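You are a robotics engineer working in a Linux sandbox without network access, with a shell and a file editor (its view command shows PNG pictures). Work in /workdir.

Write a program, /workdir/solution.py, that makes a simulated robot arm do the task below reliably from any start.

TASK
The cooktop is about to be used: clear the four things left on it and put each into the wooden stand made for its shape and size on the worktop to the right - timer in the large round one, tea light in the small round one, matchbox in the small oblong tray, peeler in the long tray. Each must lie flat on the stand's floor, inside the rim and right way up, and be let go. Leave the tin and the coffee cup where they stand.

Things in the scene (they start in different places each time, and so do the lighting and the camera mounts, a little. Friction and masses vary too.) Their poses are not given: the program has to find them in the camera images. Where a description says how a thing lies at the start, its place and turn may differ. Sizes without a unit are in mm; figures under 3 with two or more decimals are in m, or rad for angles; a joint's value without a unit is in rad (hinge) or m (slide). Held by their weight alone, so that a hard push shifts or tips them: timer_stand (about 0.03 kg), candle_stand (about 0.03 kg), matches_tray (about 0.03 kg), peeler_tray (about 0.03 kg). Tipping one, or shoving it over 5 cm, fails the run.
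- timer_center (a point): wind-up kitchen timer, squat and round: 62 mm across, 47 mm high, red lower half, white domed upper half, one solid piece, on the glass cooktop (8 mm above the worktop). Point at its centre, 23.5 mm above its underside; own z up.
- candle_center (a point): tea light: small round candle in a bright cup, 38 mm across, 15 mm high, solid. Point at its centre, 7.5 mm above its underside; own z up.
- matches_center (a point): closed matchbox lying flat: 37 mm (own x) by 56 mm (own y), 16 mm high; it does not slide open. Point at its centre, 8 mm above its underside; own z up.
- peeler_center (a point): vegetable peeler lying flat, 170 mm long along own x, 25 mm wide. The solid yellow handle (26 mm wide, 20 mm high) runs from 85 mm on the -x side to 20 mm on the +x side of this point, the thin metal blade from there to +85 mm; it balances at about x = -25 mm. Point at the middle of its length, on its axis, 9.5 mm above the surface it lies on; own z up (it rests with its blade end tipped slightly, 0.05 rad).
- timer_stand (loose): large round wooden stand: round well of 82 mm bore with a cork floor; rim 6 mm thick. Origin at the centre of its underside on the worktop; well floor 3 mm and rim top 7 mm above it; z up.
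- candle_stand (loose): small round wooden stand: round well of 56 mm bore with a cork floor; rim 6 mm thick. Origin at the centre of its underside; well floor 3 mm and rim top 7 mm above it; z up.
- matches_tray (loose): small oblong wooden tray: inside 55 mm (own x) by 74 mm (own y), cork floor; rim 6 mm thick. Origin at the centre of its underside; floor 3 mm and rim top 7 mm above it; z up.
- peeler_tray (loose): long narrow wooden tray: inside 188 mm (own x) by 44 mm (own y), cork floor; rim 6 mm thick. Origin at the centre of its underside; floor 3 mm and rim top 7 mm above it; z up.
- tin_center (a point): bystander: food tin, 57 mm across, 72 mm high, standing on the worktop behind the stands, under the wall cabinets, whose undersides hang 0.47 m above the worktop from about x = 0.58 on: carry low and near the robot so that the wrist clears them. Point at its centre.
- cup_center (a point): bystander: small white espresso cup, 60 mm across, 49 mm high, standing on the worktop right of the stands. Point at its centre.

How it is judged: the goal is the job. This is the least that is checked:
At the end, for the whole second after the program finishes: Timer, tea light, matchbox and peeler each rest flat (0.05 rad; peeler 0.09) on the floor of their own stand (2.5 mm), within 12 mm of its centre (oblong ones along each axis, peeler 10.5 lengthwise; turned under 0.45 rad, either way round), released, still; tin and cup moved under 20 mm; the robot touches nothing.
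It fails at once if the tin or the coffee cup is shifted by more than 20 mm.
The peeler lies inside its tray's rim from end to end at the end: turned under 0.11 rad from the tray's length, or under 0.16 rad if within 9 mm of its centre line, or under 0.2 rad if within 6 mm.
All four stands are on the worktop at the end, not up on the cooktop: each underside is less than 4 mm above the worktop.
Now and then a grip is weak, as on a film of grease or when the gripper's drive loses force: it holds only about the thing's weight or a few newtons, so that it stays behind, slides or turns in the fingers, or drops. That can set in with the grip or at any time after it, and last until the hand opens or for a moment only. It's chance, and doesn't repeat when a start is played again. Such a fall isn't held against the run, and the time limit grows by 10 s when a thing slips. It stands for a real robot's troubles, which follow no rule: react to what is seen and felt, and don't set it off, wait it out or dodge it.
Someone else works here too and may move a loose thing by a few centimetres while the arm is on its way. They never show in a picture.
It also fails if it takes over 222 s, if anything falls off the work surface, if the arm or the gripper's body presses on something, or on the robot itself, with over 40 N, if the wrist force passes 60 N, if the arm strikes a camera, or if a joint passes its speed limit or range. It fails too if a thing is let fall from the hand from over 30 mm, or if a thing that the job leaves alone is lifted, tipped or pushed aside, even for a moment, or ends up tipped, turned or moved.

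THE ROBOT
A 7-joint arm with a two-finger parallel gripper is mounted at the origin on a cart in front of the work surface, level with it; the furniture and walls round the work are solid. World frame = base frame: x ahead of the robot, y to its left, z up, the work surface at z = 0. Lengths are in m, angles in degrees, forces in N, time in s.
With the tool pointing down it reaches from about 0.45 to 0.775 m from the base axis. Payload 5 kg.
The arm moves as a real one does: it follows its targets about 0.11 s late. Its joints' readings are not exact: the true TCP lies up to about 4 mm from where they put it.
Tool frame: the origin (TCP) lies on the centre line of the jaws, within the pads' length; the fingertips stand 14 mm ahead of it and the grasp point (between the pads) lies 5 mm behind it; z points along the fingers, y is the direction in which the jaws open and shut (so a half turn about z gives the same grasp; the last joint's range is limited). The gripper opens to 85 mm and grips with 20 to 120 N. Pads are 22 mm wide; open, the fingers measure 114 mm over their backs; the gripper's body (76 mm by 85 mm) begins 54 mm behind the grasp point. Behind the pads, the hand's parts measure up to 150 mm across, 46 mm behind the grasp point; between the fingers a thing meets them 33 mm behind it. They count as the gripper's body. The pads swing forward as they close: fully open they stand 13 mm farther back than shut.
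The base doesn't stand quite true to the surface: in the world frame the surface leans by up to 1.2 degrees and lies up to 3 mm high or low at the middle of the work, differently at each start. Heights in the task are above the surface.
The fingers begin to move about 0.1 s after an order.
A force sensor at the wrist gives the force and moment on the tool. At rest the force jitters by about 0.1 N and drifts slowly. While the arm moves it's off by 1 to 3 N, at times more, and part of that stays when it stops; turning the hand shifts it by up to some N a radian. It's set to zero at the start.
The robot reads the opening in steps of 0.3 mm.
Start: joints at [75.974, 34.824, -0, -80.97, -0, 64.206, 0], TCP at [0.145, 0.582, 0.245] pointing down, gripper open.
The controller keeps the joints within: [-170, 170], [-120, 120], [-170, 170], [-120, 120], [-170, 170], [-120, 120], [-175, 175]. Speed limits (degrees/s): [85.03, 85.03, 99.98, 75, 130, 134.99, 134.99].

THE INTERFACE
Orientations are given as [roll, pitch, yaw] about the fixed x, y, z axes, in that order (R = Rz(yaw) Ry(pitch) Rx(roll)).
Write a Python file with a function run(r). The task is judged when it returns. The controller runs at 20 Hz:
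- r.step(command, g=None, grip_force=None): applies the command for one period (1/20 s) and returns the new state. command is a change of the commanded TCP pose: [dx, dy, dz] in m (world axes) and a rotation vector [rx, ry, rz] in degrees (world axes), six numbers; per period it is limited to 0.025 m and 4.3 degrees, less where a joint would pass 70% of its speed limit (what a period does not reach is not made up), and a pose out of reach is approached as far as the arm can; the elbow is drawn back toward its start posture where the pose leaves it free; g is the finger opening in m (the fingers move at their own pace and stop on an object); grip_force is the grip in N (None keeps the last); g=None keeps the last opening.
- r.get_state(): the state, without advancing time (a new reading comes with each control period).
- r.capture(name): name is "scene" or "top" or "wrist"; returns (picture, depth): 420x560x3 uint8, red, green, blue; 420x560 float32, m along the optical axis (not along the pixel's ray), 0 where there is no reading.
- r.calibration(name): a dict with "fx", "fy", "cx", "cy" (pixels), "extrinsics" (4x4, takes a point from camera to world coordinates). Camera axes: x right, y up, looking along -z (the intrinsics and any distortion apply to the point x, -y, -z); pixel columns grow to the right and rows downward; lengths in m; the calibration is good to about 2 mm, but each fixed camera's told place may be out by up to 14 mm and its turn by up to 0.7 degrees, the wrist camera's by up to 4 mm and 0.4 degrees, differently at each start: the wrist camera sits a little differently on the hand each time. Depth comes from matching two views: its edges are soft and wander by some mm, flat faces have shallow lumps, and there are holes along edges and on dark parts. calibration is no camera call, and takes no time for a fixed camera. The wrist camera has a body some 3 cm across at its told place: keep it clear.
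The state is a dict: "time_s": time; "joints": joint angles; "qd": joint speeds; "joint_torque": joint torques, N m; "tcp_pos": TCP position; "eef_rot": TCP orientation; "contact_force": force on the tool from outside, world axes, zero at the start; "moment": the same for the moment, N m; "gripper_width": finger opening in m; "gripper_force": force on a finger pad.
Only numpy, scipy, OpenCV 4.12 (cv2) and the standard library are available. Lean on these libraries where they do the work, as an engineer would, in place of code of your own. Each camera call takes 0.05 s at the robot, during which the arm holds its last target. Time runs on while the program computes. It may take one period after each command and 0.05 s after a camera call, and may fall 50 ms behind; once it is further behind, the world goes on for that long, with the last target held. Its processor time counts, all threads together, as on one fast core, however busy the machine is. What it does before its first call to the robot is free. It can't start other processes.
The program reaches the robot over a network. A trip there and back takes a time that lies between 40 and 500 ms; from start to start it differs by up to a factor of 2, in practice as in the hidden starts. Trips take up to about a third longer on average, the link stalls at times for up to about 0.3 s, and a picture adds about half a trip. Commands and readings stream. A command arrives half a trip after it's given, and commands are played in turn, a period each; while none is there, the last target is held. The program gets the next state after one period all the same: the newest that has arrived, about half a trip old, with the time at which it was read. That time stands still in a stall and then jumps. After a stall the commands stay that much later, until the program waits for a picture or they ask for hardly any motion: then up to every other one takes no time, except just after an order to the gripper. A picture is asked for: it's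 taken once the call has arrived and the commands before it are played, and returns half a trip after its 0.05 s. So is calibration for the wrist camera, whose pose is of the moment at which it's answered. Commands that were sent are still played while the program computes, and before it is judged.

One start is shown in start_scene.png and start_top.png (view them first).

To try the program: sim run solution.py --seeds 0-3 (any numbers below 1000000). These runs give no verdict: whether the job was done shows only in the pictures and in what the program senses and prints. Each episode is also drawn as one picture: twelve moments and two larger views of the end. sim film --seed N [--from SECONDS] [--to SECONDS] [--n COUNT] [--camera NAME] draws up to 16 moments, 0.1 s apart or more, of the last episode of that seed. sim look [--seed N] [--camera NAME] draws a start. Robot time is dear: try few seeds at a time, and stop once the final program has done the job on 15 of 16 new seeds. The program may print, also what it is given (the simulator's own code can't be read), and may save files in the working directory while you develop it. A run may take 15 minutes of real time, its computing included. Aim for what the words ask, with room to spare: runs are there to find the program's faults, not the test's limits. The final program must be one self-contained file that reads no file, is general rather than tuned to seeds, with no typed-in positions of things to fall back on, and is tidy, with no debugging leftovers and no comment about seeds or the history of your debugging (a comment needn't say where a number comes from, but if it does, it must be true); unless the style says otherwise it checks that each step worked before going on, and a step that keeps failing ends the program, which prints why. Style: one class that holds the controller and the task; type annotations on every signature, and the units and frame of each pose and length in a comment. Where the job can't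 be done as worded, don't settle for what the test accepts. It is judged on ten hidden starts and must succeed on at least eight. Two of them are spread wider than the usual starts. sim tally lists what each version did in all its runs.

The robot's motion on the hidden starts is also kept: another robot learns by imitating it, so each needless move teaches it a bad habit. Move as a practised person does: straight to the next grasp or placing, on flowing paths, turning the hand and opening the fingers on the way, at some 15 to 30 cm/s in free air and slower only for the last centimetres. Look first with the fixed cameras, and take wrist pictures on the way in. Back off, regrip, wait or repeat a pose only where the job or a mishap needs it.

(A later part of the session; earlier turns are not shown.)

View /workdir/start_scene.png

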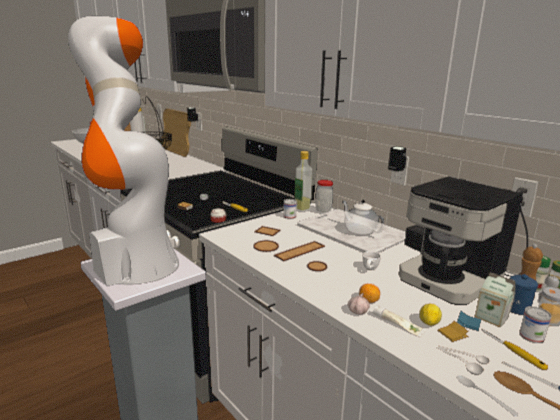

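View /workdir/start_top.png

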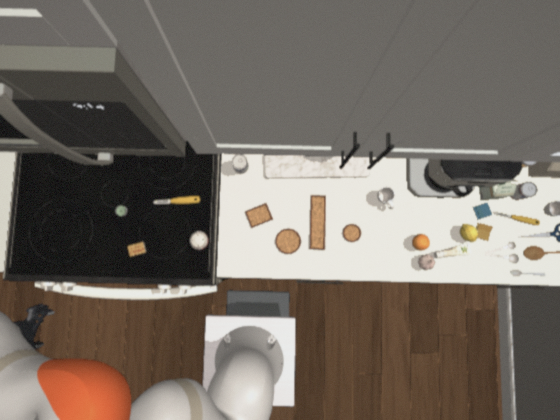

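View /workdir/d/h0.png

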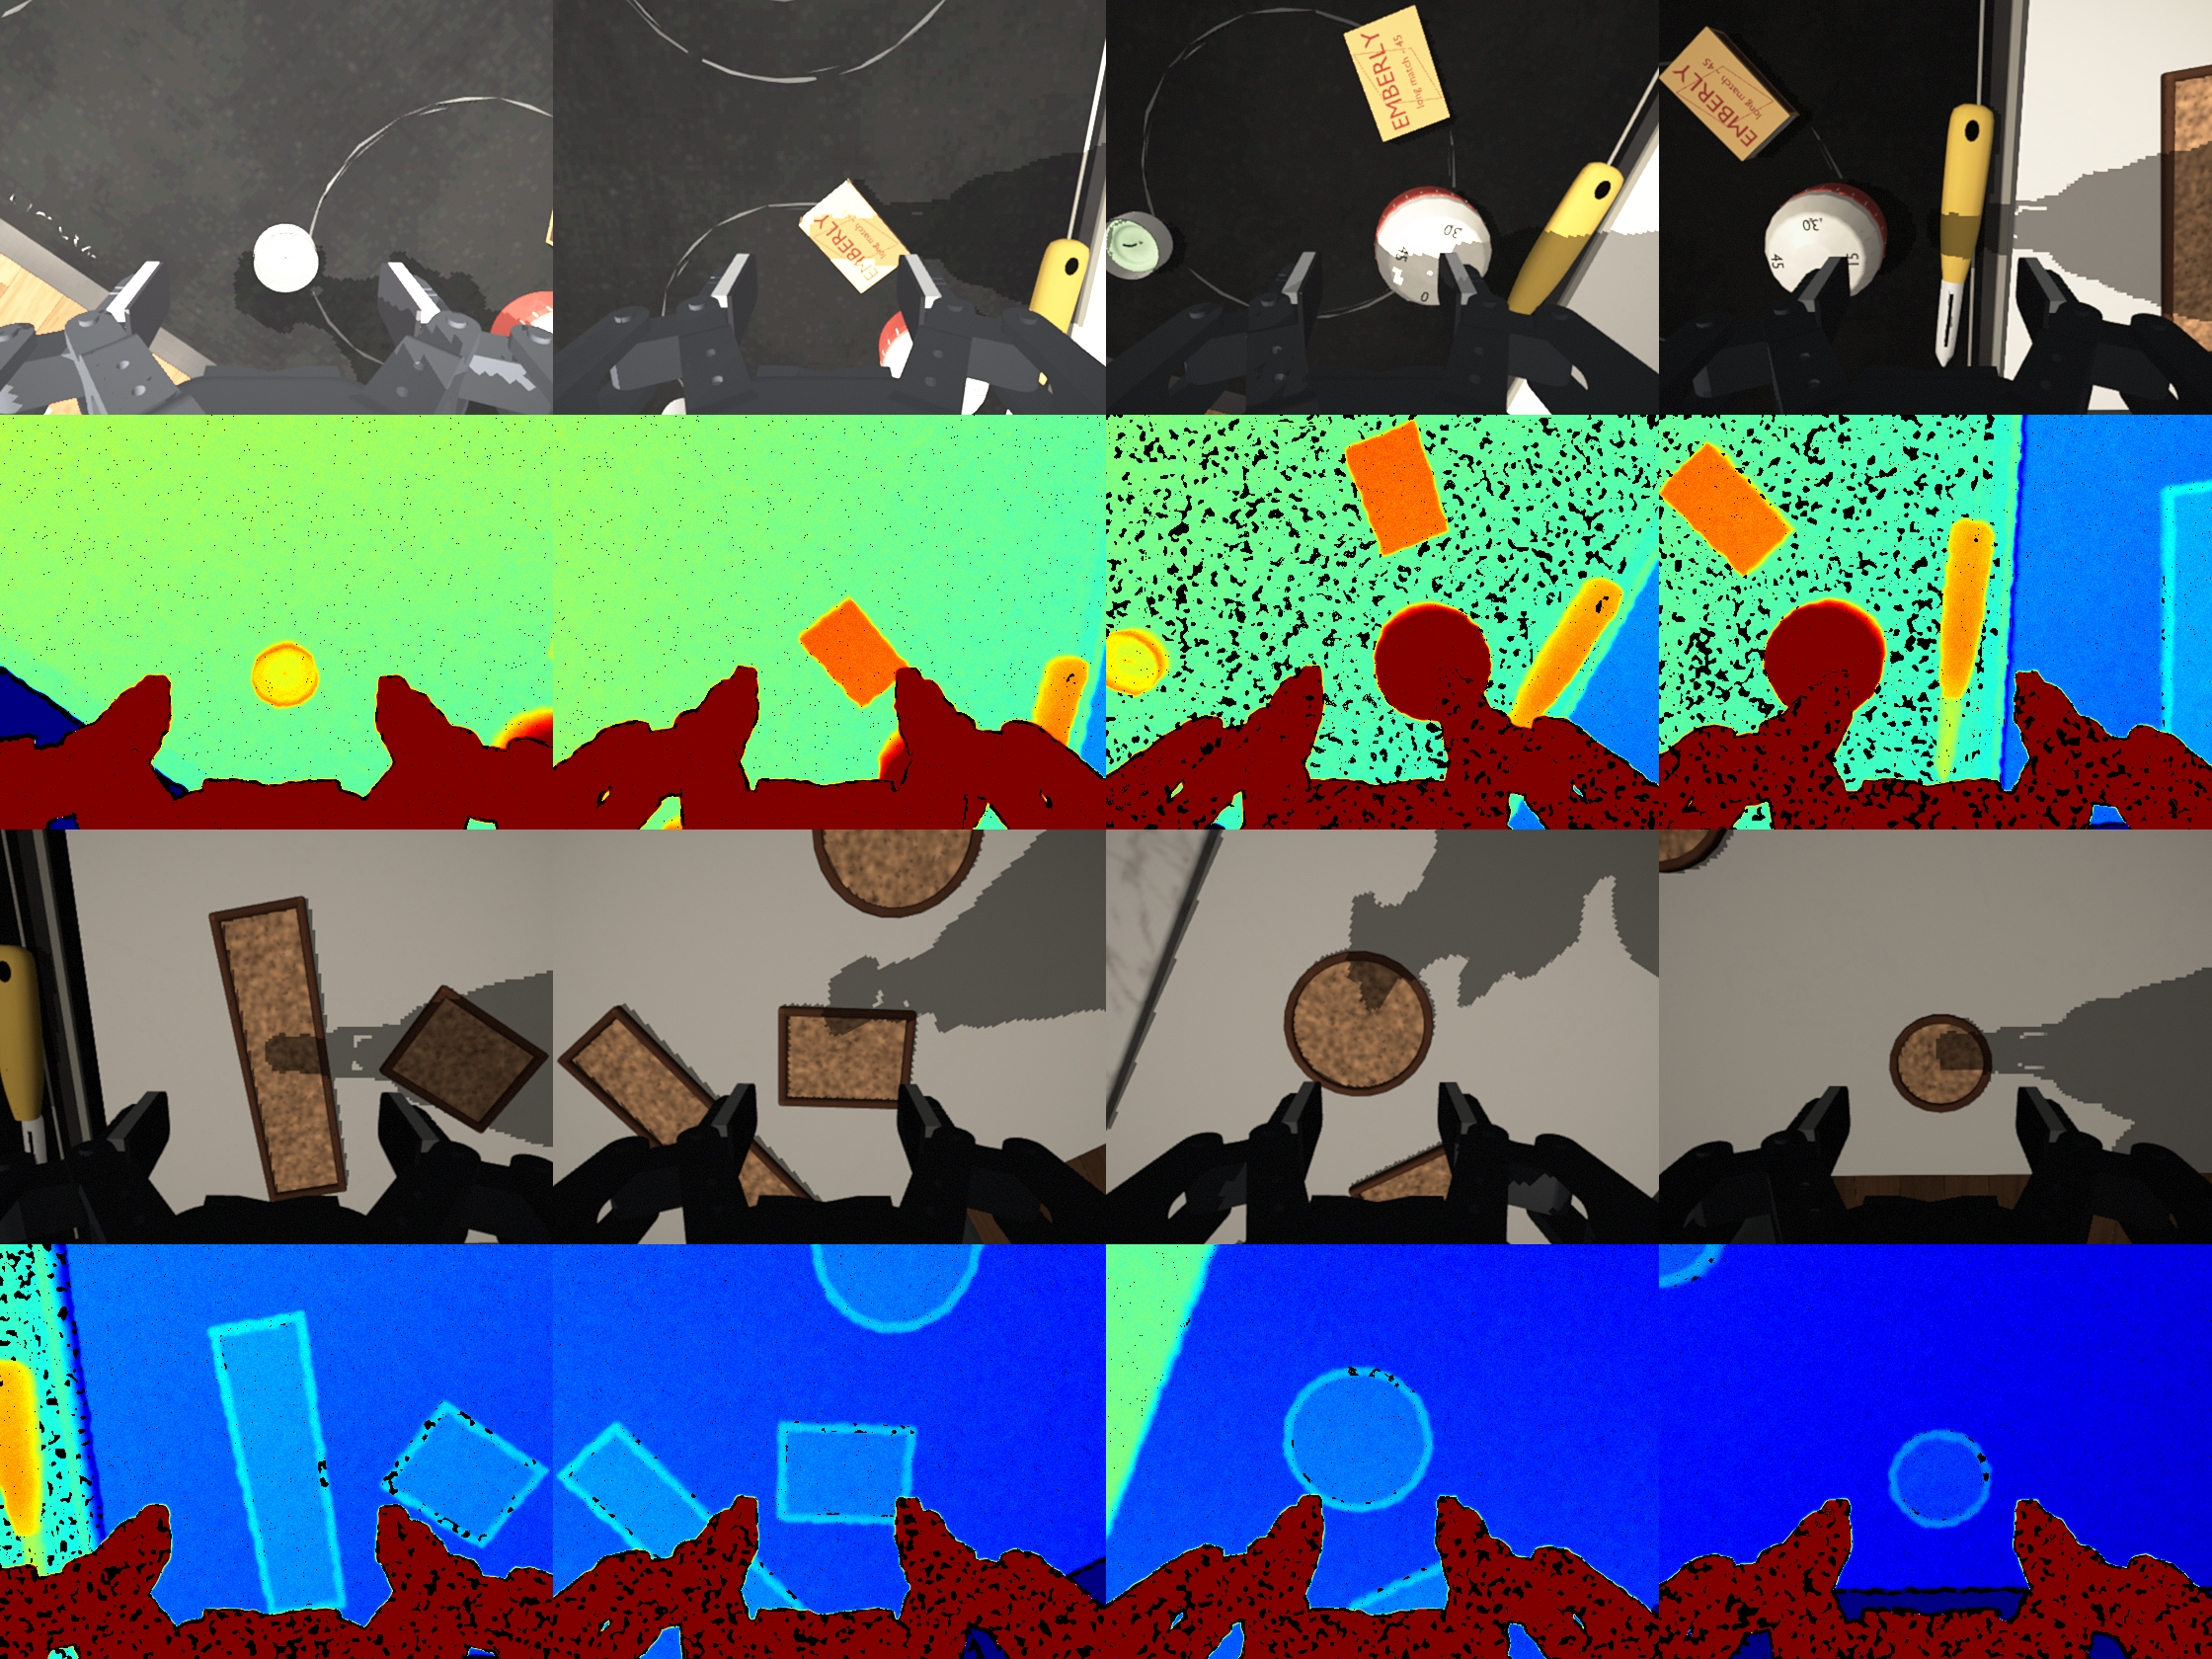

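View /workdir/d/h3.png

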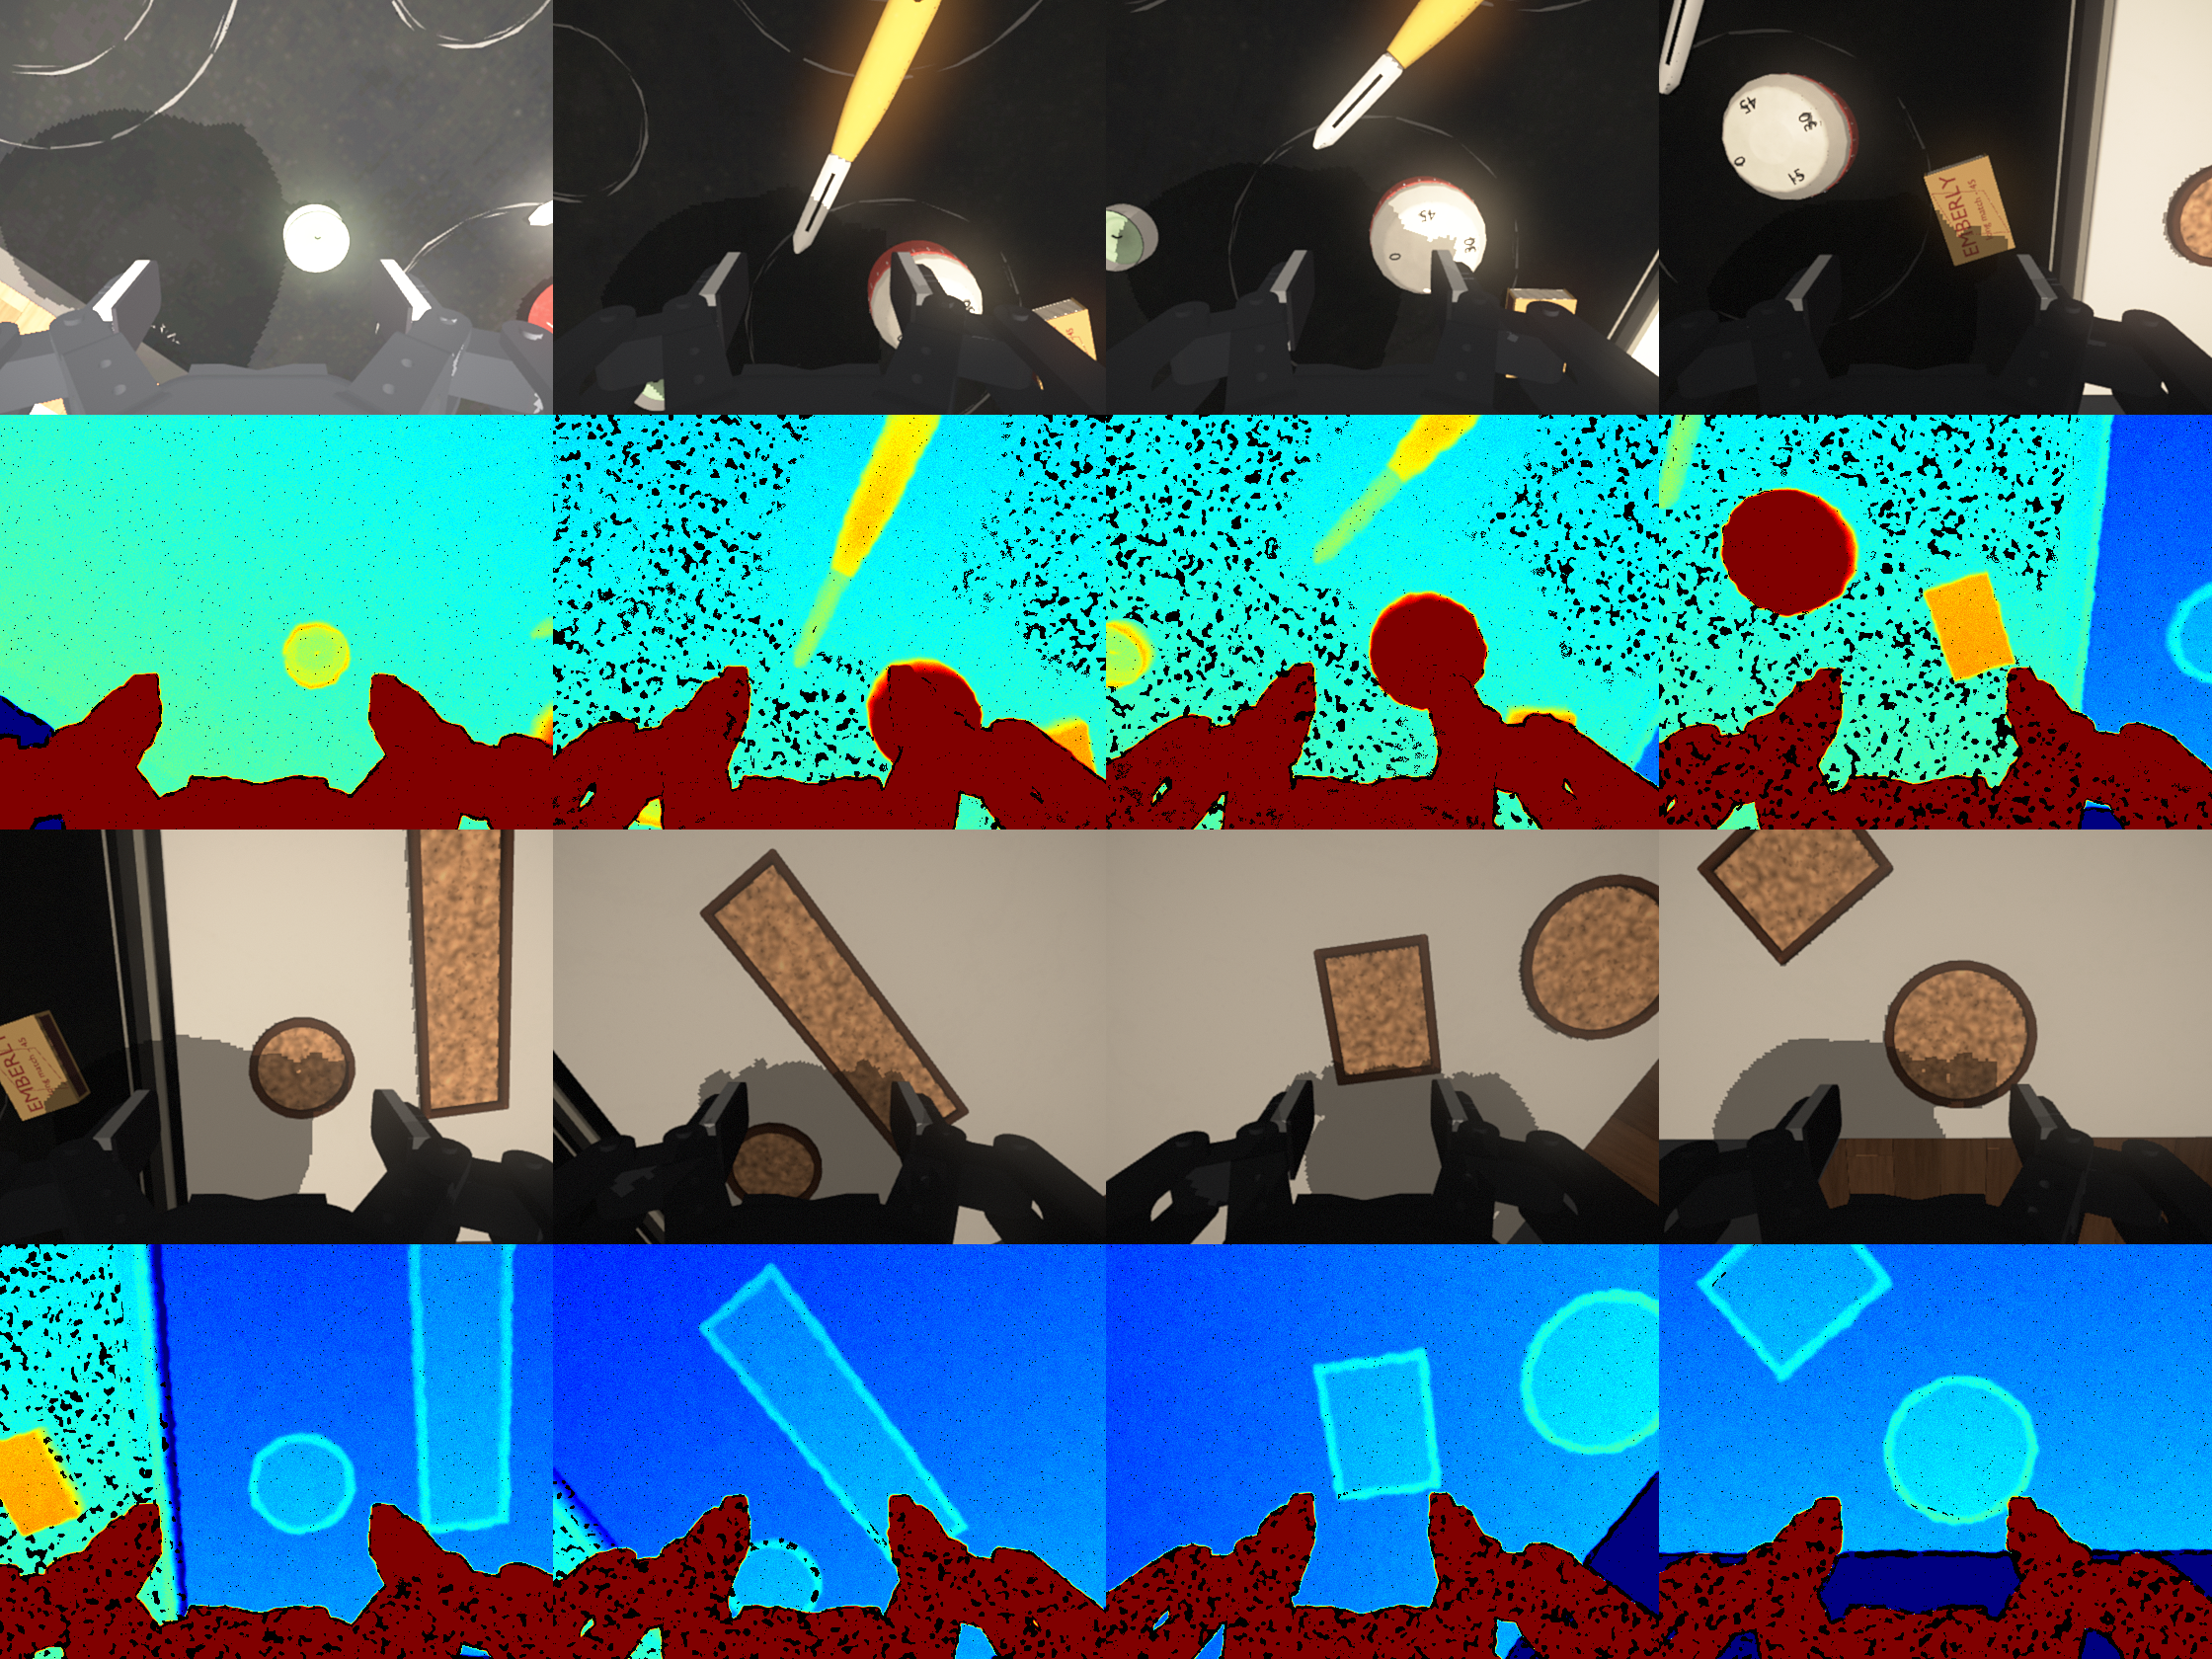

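```bash
cd /workdir; cat > v4.py <<'E'
import pickle,glob,numpy as np,cv2,sys
from scipy.spatial.transform import Rotation as Ro
np.set_printoptions(precision=2,suppress=True,linewidth=200)
v,u=np.mgrid[:420,:560]
def cam(d,c): return np.stack([(u-c['cx'])/c['fx']*d,-(v-c['cy'])/c['fy']*d,-d],-1)
def T(s):
    T=np.eye(4);T[:3,:3]=Ro.from_euler('xyz',s['eef_rot'],degrees=True).as_matrix();T[:3,3]=s['tcp_pos'];return T
rows=[];orth=[]
for j,f in enumerate(sorted(glob.glob('d/h_*'))):
    o=pickle.load(open(f,'rb')); t=[]; print(f)
    HE=np.linalg.inv(T(o['cw'][1]))@o['cw'][0]['extrinsics']
    for k,(im,d,s,c) in enumerate(o['caps']):
        Pc=cam(d,c); Pt=Pc@HE[:3,:3].T+HE[:3,3]
        if k in(0,1,3,5,9):
            m=(d>0)&(Pt[...,2]<.03)
            a=np.zeros((500,400,3),np.uint8); q=Pt[m]
            col=cv2.applyColorMap(np.clip((q[:,0]+.02)/.06*255,0,255).astype('u1'),cv2.COLORMAP_JET)[:,0]
            a[np.clip(((q[:,2]+.07)*2500),0,249).astype(int),np.clip(q[:,1]*2500+200,0,399).astype(int)]=col
            col=cv2.applyColorMap(np.clip((q[:,2]+.07)/.09*255,0,255).astype('u1'),cv2.COLORMAP_JET)[:,0]
            a[250+np.clip(((q[:,2]+.07)*2500),0,249).astype(int),np.clip(q[:,0]*2500+200,0,399).astype(int)]=col
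            a[175]=90;a[425]=90;a[:,200]=90
            t.append(a)
        if k==0 or k==9: continue
        W=Pc@c['extrinsics'][:3,:3].T+c['extrinsics'][:3,3]
        m=(d>0)&(abs(W[...,2])<.025)&((W[...,1]>.17) if k<5 else (W[...,1]<.11))
        q=W[m][::20]; A=np.c_[q[:,:2]-s['tcp_pos'][:2],np.ones(len(q))]; w=abs(q[:,2]-np.median(q[:,2]))<.004
        for it in range(6):
            co=np.linalg.lstsq(A[w],q[w,2],rcond=None)[0]; e=q[:,2]-A@co; w=abs(e)<.0012
        print(k,s['tcp_pos'],round(s['eef_rot'][2]),'tilt',np.degrees(co[:2]),'z %.2f rms %.2f'%(co[2]*1e3,e[w].std()*1e3))
        if j==0 and k in(1,3,4,5):
            h=W[...,2]-(W[...,:2]-s['tcp_pos'][:2])@co[:2]-co[2]; m=(d>0)&(h<.055)&(h>-.02)
            H=np.full((500,500),-1.);q=W[m]-s['tcp_pos']; i=np.clip(250-q[:,0]*2000,0,499).astype(int);jj=np.clip(250-q[:,1]*2000,0,499).astype(int)
            np.maximum.at(H,(i,jj),h[m]); orth.append(H)
    rows.append(np.hstack(t))
cv2.imwrite('d/a.png',np.vstack(rows))
np.save('d/orth.npy',orth)
cv2.imwrite('d/b.png',np.hstack([cv2.applyColorMap(np.clip((H+.005)/(.055 if i==1 else .028)*255,0,255).astype('u1'),cv2.COLORMAP_TURBO) for i,H in enumerate(orth)]))
E
python3 v4.py
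```

View /workdir/d/a.png

View /workdir/d/b.png

```text
d/h_20617.pkl
1 [0.38 0.42 0.09] 40 tilt [0.51 0.63] z 15.22 rms 0.56
2 [0.52 0.3  0.09] 0 tilt [0.33 0.55] z 14.44 rms 0.56
3 [0.43 0.26 0.09] 20 tilt [0.39 0.57] z 13.17 rms 0.55
4 [0.44 0.18 0.09] 0 tilt [0.31 0.57] z 11.96 rms 0.56
5 [0.45 0.01 0.09] 0 tilt [0.28 0.5 ] z 0.86 rms 0.56
6 [ 0.45 -0.11  0.09] -30 tilt [0.15 0.54] z -0.63 rms 0.56
7 [ 0.52 -0.2   0.09] -60 tilt [0.08 0.58] z -1.29 rms 0.56
8 [ 0.39 -0.36  0.09] 0 tilt [0.14 0.43] z -4.26 rms 0.56
d/h_33168.pkl
1 [0.34 0.36 0.09] 40 tilt [-0.61 -0.23] z 10.25 rms 0.56
2 [0.49 0.35 0.09] 0 tilt [-0.69 -0.18] z 9.21 rms 0.55
3 [0.4  0.29 0.09] 20 tilt [-0.67 -0.24] z 9.88 rms 0.56
4 [0.52 0.23 0.09] 0 tilt [-0.7  -0.21] z 9.05 rms 0.56
5 [0.47 0.04 0.09] 0 tilt [-0.72 -0.25] z 1.14 rms 0.56
6 [ 0.45 -0.11  0.09] -30 tilt [-0.7  -0.19] z 2.03 rms 0.56
7 [ 0.51 -0.23  0.09] -60 tilt [-0.65 -0.18] z 2.12 rms 0.56
8 [ 0.35 -0.35  0.09] 0 tilt [-0.87 -0.31] z 3.93 rms 0.56
d/h_38637.pkl
1 [0.48 0.47 0.09] 40 tilt [1.13 0.34] z 11.83 rms 0.56
2 [0.52 0.41 0.09] 0 tilt [1.17 0.45] z 12.45 rms 0.56
3 [0.44 0.31 0.09] 20 tilt [1.09 0.39] z 9.71 rms 0.56
4 [0.44 0.18 0.09] 0 tilt [1.12 0.45] z 8.93 rms 0.55
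5 [0.44 0.04 0.09] 0 tilt [1.12 0.38] z -0.71 rms 0.56
6 [ 0.52 -0.03  0.09] -30 tilt [1.01 0.4 ] z 0.90 rms 0.57
7 [ 0.48 -0.14  0.09] -60 tilt [1.28 0.41] z -0.64 rms 0.56
8 [ 0.49 -0.41  0.09] 0 tilt [0.95 0.29] z -1.78 rms 0.55
d/h_60693.pkl
1 [0.4  0.49 0.09] 40 tilt [-0.89 -0.08] z 11.31 rms 0.55
2 [0.52 0.36 0.09] 0 tilt [-0.92 -0.03] z 9.56 rms 0.55
3 [0.47 0.33 0.09] 20 tilt [-0.95 -0.1 ] z 10.08 rms 0.56
4 [0.42 0.23 0.09] 0 tilt [-0.97 -0.02] z 10.72 rms 0.56
5 [0.44 0.06 0.09] 0 tilt [-0.97 -0.12] z 1.74 rms 0.56
6 [ 0.48 -0.03  0.09] -30 tilt [-0.95 -0.03] z 1.34 rms 0.56
7 [ 0.45 -0.29  0.09] -60 tilt [-0.93 -0.1 ] z 2.47 rms 0.56
8 [ 0.35 -0.38  0.09] 0 tilt [-1.14 -0.15] z 3.86 rms 0.56
```

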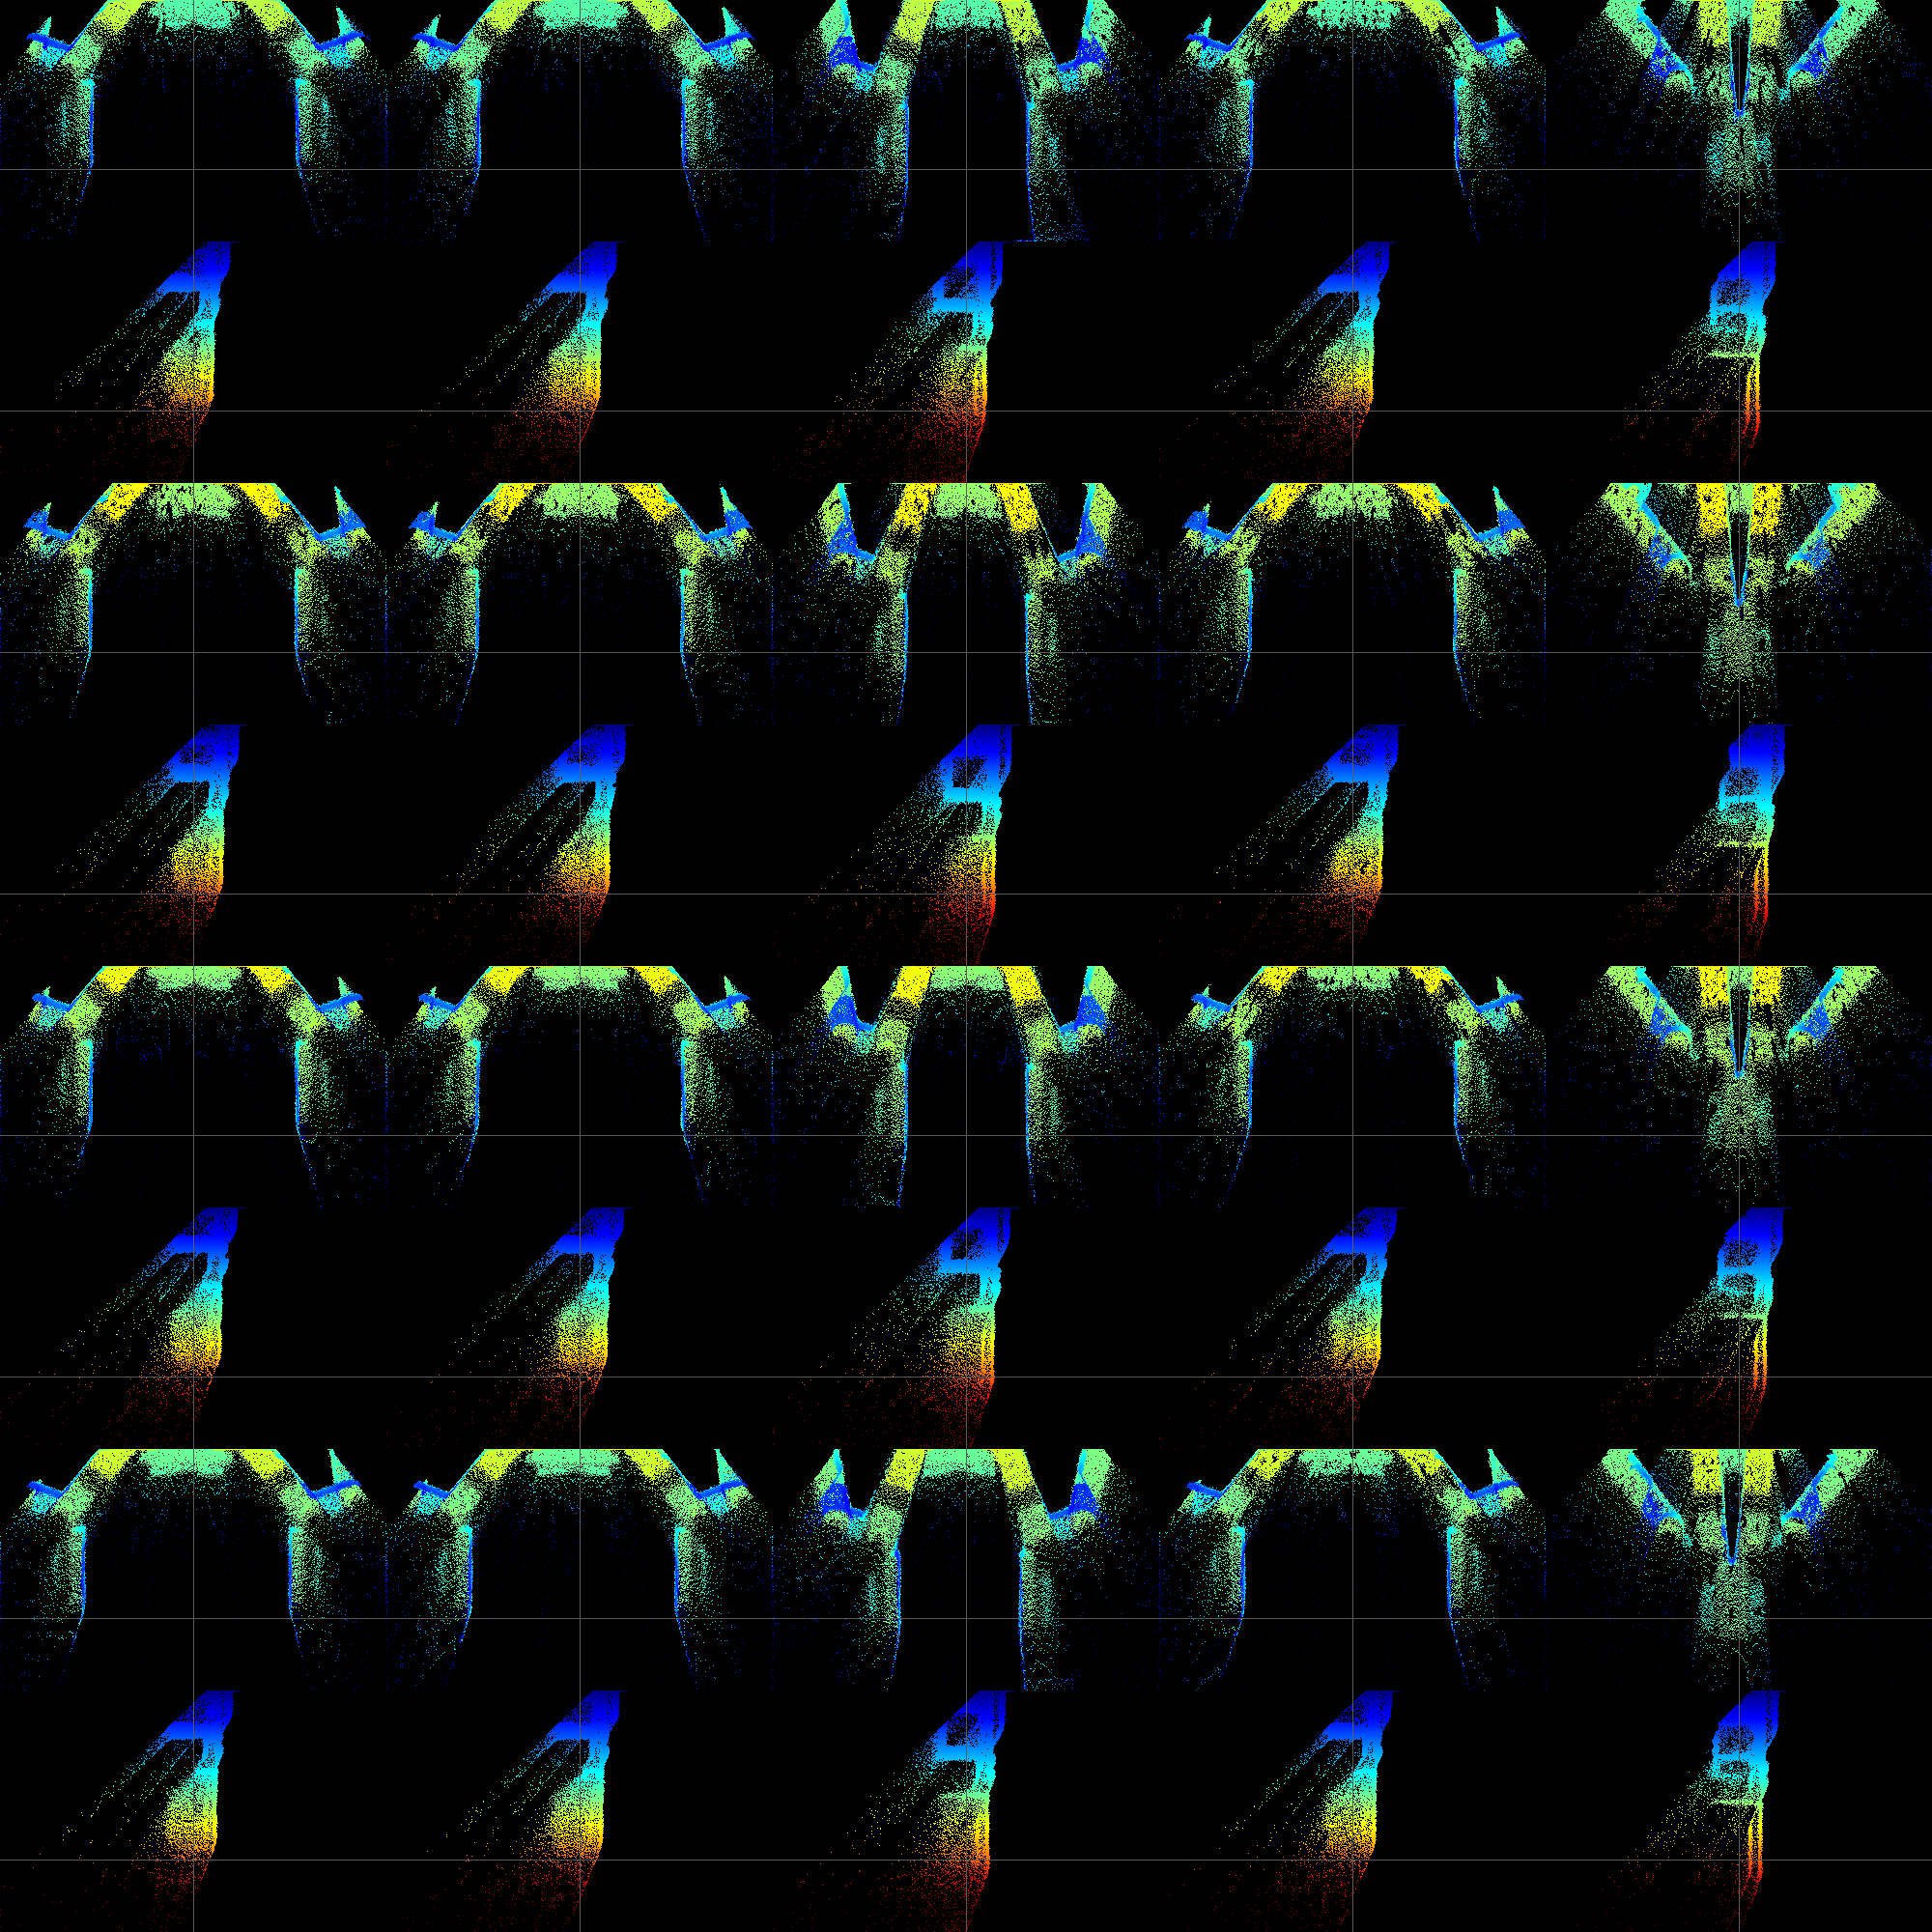

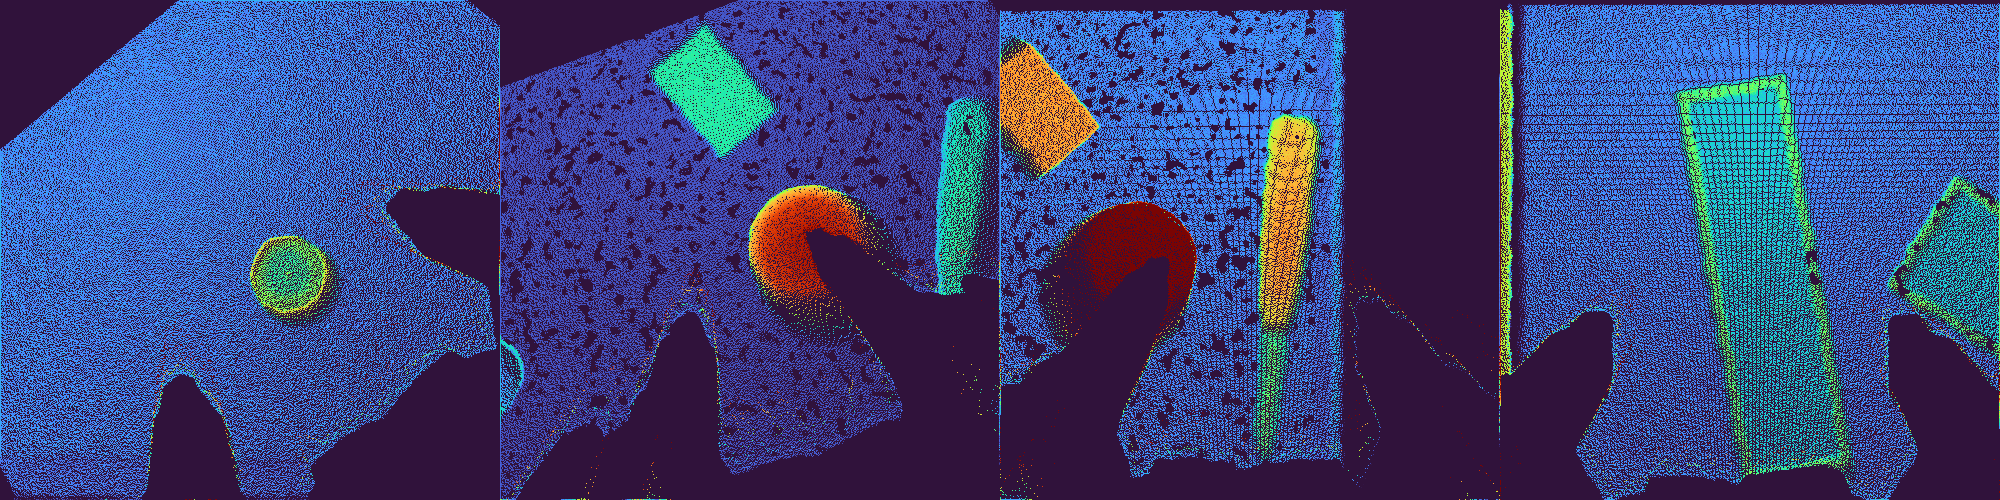

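```bash
cd /workdir; cat > v5.py <<'E'
import pickle,glob,numpy as np,cv2,sys
from scipy.spatial.transform import Rotation as Ro
np.set_printoptions(precision=1,suppress=True,linewidth=220)
v,u=np.mgrid[:420,:560]
def cam(d,c): return np.stack([(u-c['cx'])/c['fx']*d,-(v-c['cy'])/c['fy']*d,-d],-1)
def T(s):
    T=np.eye(4);T[:3,:3]=Ro.from_euler('xyz',s['eef_rot'],degrees=True).as_matrix();T[:3,3]=s['tcp_pos'];return T
t=[]
for j,f in enumerate(sorted(glob.glob('d/h_*'))):
    o=pickle.load(open(f,'rb')); print(f)
    HE=np.linalg.inv(T(o['cw'][1]))@o['cw'][0]['extrinsics']
    for k in (0,1,5,9):
        im,d,s,c=o['caps'][k]; Pt=cam(d,c)@HE[:3,:3].T+HE[:3,3]; q=Pt[(d>0)&(Pt[...,2]<.03)]*1e3
        if k==9:
            m=(abs(q[:,1])<4)&(abs(q[:,0])<5)&(q[:,2]>-30)&(q[:,2]<-15); print('  closed pad top',np.median(q[m,2]),m.sum()); continue
        band=q[(q[:,2]>-28)&(q[:,2]<-12)&(abs(q[:,0])<5)&(abs(abs(q[:,1])-43)<7)]
        yl,yr=np.median(band[band[:,1]<0,1]),np.median(band[band[:,1]>0,1]); y0=(yl+yr)/2
        ay=abs(q[:,1]-y0)
        side=q[(q[:,2]>-28)&(q[:,2]<-12)&(ay>44)&(ay<48)&(q[:,0]>3)]; x0=np.percentile(side[:,0],70)-11
        top=q[(abs(q[:,0]-x0)<7)&(ay>56)&(ay<64)&(q[:,2]>-62)&(q[:,2]<-42)]
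        sh=q[(abs(q[:,0]-x0-5)<4)&(ay>42)&(ay<44.5)&(q[:,2]>-44)&(q[:,2]<-28)]
        print(' ',k,'y0 %.2f w %.1f x0 %.2f link %.2f n %d shoulder %.2f'%(y0,yr-yl,x0,np.median(top[:,2]),len(top),np.median(sh[:,2])), len(band),len(side))
        if k==0:
            a=np.zeros((700,450,3),np.uint8);col=cv2.applyColorMap(np.clip((q[:,0]-x0+15)/35*255,0,255).astype('u1'),cv2.COLORMAP_JET)[:,0]
            a[np.clip((q[:,2]+70)*10,0,699).astype(int),np.clip((ay-30)*10,0,449).astype(int)]=col; a[::100]=60;a[:,::100]=60;t.append(a)
cv2.imwrite('d/a.png',np.hstack(t))
O=np.load('d/orth.npy')*1e3;O[O<-100]=np.nan
def line(H,p,q,n):
    return np.array([np.nanmedian(H[int(a)-1:int(a)+2,int(b)-1:int(b)+2]) for a,b in np.linspace(p,q,n)])
print('candle',line(O[0],(275,240),(275,340),51))
print('timer',line(O[1],(170,305),(250,305),41))
print('match',line(O[1],(90,140),(90,290),26))
print('peel',line(O[2],(105,295),(465,266),37))
for r in (130,160,200,240,280,320,360,420): print(r,line(O[2],(r,245),(r,325),21))
print('tray',line(O[3],(200,180),(200,330),51))
o=pickle.load(open('d/h_20617.pkl','rb'))
print([(round(s[3]['time_s'],2),round(s[3]['gripper_width']*1e3,1),round(s[3]['gripper_force'],1)) for s in o['st'][-30:]])
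E
python3 v5.py 2>/dev/null
```

View /workdir/d/a.png

```text
d/h_20617.pkl
  0 y0 0.59 w 85.2 x0 -2.87 link -52.65 n 4489 shoulder -35.34 875 519
  1 y0 0.63 w 85.0 x0 -2.93 link -52.58 n 4428 shoulder -34.38 967 531
  5 y0 0.60 w 84.9 x0 -2.99 link -52.61 n 3570 shoulder -34.62 861 517
  closed pad top -23.434469613640083 289
d/h_33168.pkl
  0 y0 -0.02 w 85.3 x0 0.92 link -50.13 n 4013 shoulder -32.52 802 493
  1 y0 0.13 w 85.0 x0 0.84 link -50.07 n 4105 shoulder -32.53 670 517
  5 y0 0.19 w 84.9 x0 0.94 link -50.06 n 3626 shoulder -32.51 719 503
  closed pad top -23.337334317412417 343
d/h_38637.pkl
  0 y0 0.34 w 85.5 x0 0.14 link -54.65 n 4799 shoulder -34.88 983 515
  1 y0 0.41 w 85.2 x0 0.14 link -54.58 n 4749 shoulder -35.21 941 509
  5 y0 0.43 w 85.2 x0 0.21 link -54.61 n 4231 shoulder -35.24 839 550
  closed pad top -25.33843583194438 225
d/h_60693.pkl
  0 y0 -2.60 w 85.6 x0 -1.76 link -53.32 n 4358 shoulder -34.84 918 497
  1 y0 -2.52 w 85.3 x0 -1.81 link -53.28 n 4332 shoulder -34.51 1031 510
  5 y0 -2.57 w 85.1 x0 -1.86 link -53.20 n 3740 shoulder -34.18 923 503
  closed pad top -23.98234310758224 253
candle [ 0.2  0.1  0.5 -0.2 -0.3  8.8 11.4  9.9  8.2  7.7  8.   7.   6.8  6.   5.4  5.7  4.9  4.9  5.1  5.5  5.5  5.4  5.7  6.6  6.8  7.1  6.2  5.6  5.5  5.1  5.2  5.8  5.6  6.   5.9  6.   7.2  8.   6.8  7.6  7.5  8.1 10.2
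 10.8 10.7  9.7  7.8  5.9  3.6  2.7  1.3]
timer [-0.5 -1.  -0.1 -0.4  0.4  0.8 -0.   0.2 25.  31.6 32.8 34.6 36.1 38.  39.9 41.7 42.1 42.3 42.9 43.6 44.1 43.8 43.8 44.7 44.7 44.9 44.8 45.2 45.3 46.3 47.9 46.8 46.2 47.2 50.5 46.7 47.4 46.1 46.  46.3 46.1]
match [ 0.1 -0.3  0.5  1.2 13.6 14.7 14.5 14.9 15.  14.8 14.8 14.9 14.2 14.8 14.8 14.1 14.5 15.3 15.1 14.4 10.1  1.1  0.4  0.5  0.2 -0.7]
peel [-0.3  1.5 12.6 14.1 14.1 13.5 13.6 14.3 13.8 14.4 14.8 14.4 14.7 15.3 14.5 15.2 15.3 15.8 15.  14.3 12.5 13.1 10.4  6.1  5.9  7.1  6.4  6.8  6.9  7.4  7.2  6.7  6.3  6.5  6.7  4.5  nan]
130 [-0.1 -0.1  0.3 -0.1  0.1 -0.4  3.9 11.  11.8 12.3 12.6 12.6 13.3 12.6 13.1 12.5 12.1 11.1  6.5  0.6 -0.6]
160 [-0.2 -0.7  0.1  0.3 -0.3  1.1  9.6 12.3 13.3 13.9 13.3 13.2 14.  13.9 13.5 12.7 11.9 10.1  5.8  0.1 -0.9]
200 [ 0.5  0.6  0.8  0.3  5.  10.5 12.1 12.9 14.2 14.8 15.1 14.7 14.9 14.5 13.3 13.2  9.3  2.5 -0.5 -1.2 -1.4]
240 [ 0.4  0.3  0.6  nan 10.2 12.9 14.5 15.3 15.  14.8 15.  15.1 14.8 13.6 13.2  8.9  3.2 -0.4 -1.1 -0.8 -0.5]
280 [ 0.1 -1.2  0.   0.4  9.4 13.  13.6 14.8 14.8 14.9 14.6 13.8 13.5 10.6  5.4  1.6  0.5  0.  -0.9 -0.6 -1.1]
320 [-0.6  nan  nan  0.4  9.  11.6 11.6 12.  11.7 12.5 11.7  7.5  2.7  0.8 -0.1 -0.   nan  nan -0.2 -0.3 -1.1]
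360 [ 0.3 -0.2  0.2  1.7  4.3  6.1  6.1  6.7  5.9  5.2  3.2  0.4 -0.2  0.1  0.6  0.5  0.3 -0.7 -0.7 -0.2 -0.3]
420 [-0.7  0.4  3.   5.3  6.3  7.2  5.6  5.4  3.9  1.5  0.5  0.4  0.2  1.   0.6 25.7  0.5 -0.2 -0.  -0.8 -0.6]
tray [-0.9  0.2 -0.3 -0.2  2.2  4.6  6.4  7.5  6.1  4.7  3.   3.3  2.5  2.6  2.8  2.7  3.   2.8  2.6  3.7  2.7  2.9  3.1  2.9  2.5  3.1  3.   2.7  3.5  3.4  2.8  2.5  2.7  2.7  3.1  2.6  2.6  3.2  5.9  6.7  7.7  6.1  4.1
  0.9 -0.3  0.2 -0.2  0.   0.1 -0.1 -0.3]
[(21.43, 70.0, 0.0), (21.51, 70.0, 0.0), (21.56, 70.0, 0.0), (21.61, 70.0, 0.0), (21.65, 70.0, 0.0), (21.7, 70.0, 0.0), (21.75, 70.0, 0.0), (21.78, 70.0, 0.0), (21.83, 70.0, 0.0), (21.88, 70.0, 0.0), (21.95, 70.0, 0.0), (22.0, 70.0, 0.0), (22.05, 64.3, 0.0), (22.07, 60.6, 0.0), (22.12, 53.4, 0.0), (22.18, 45.6, 0.0), (22.23, 36.7, 0.0), (22.28, 29.3, 0.0), (22.33, 21.8, 0.0), (22.38, 15.5, 0.0), (22.41, 10.3, 0.0), (22.46, 2.9, 0.0), (22.51, 0.0, 0.0), (22.58, 0.0, 0.0), (22.63, 0.0, 0.0), (22.71, 0.0, 0.0), (22.76, 0.0, 0.0), (22.81, 0.0, 0.0), (22.84, 0.0, 0.0), (22.89, 0.0, 0.0)]
```

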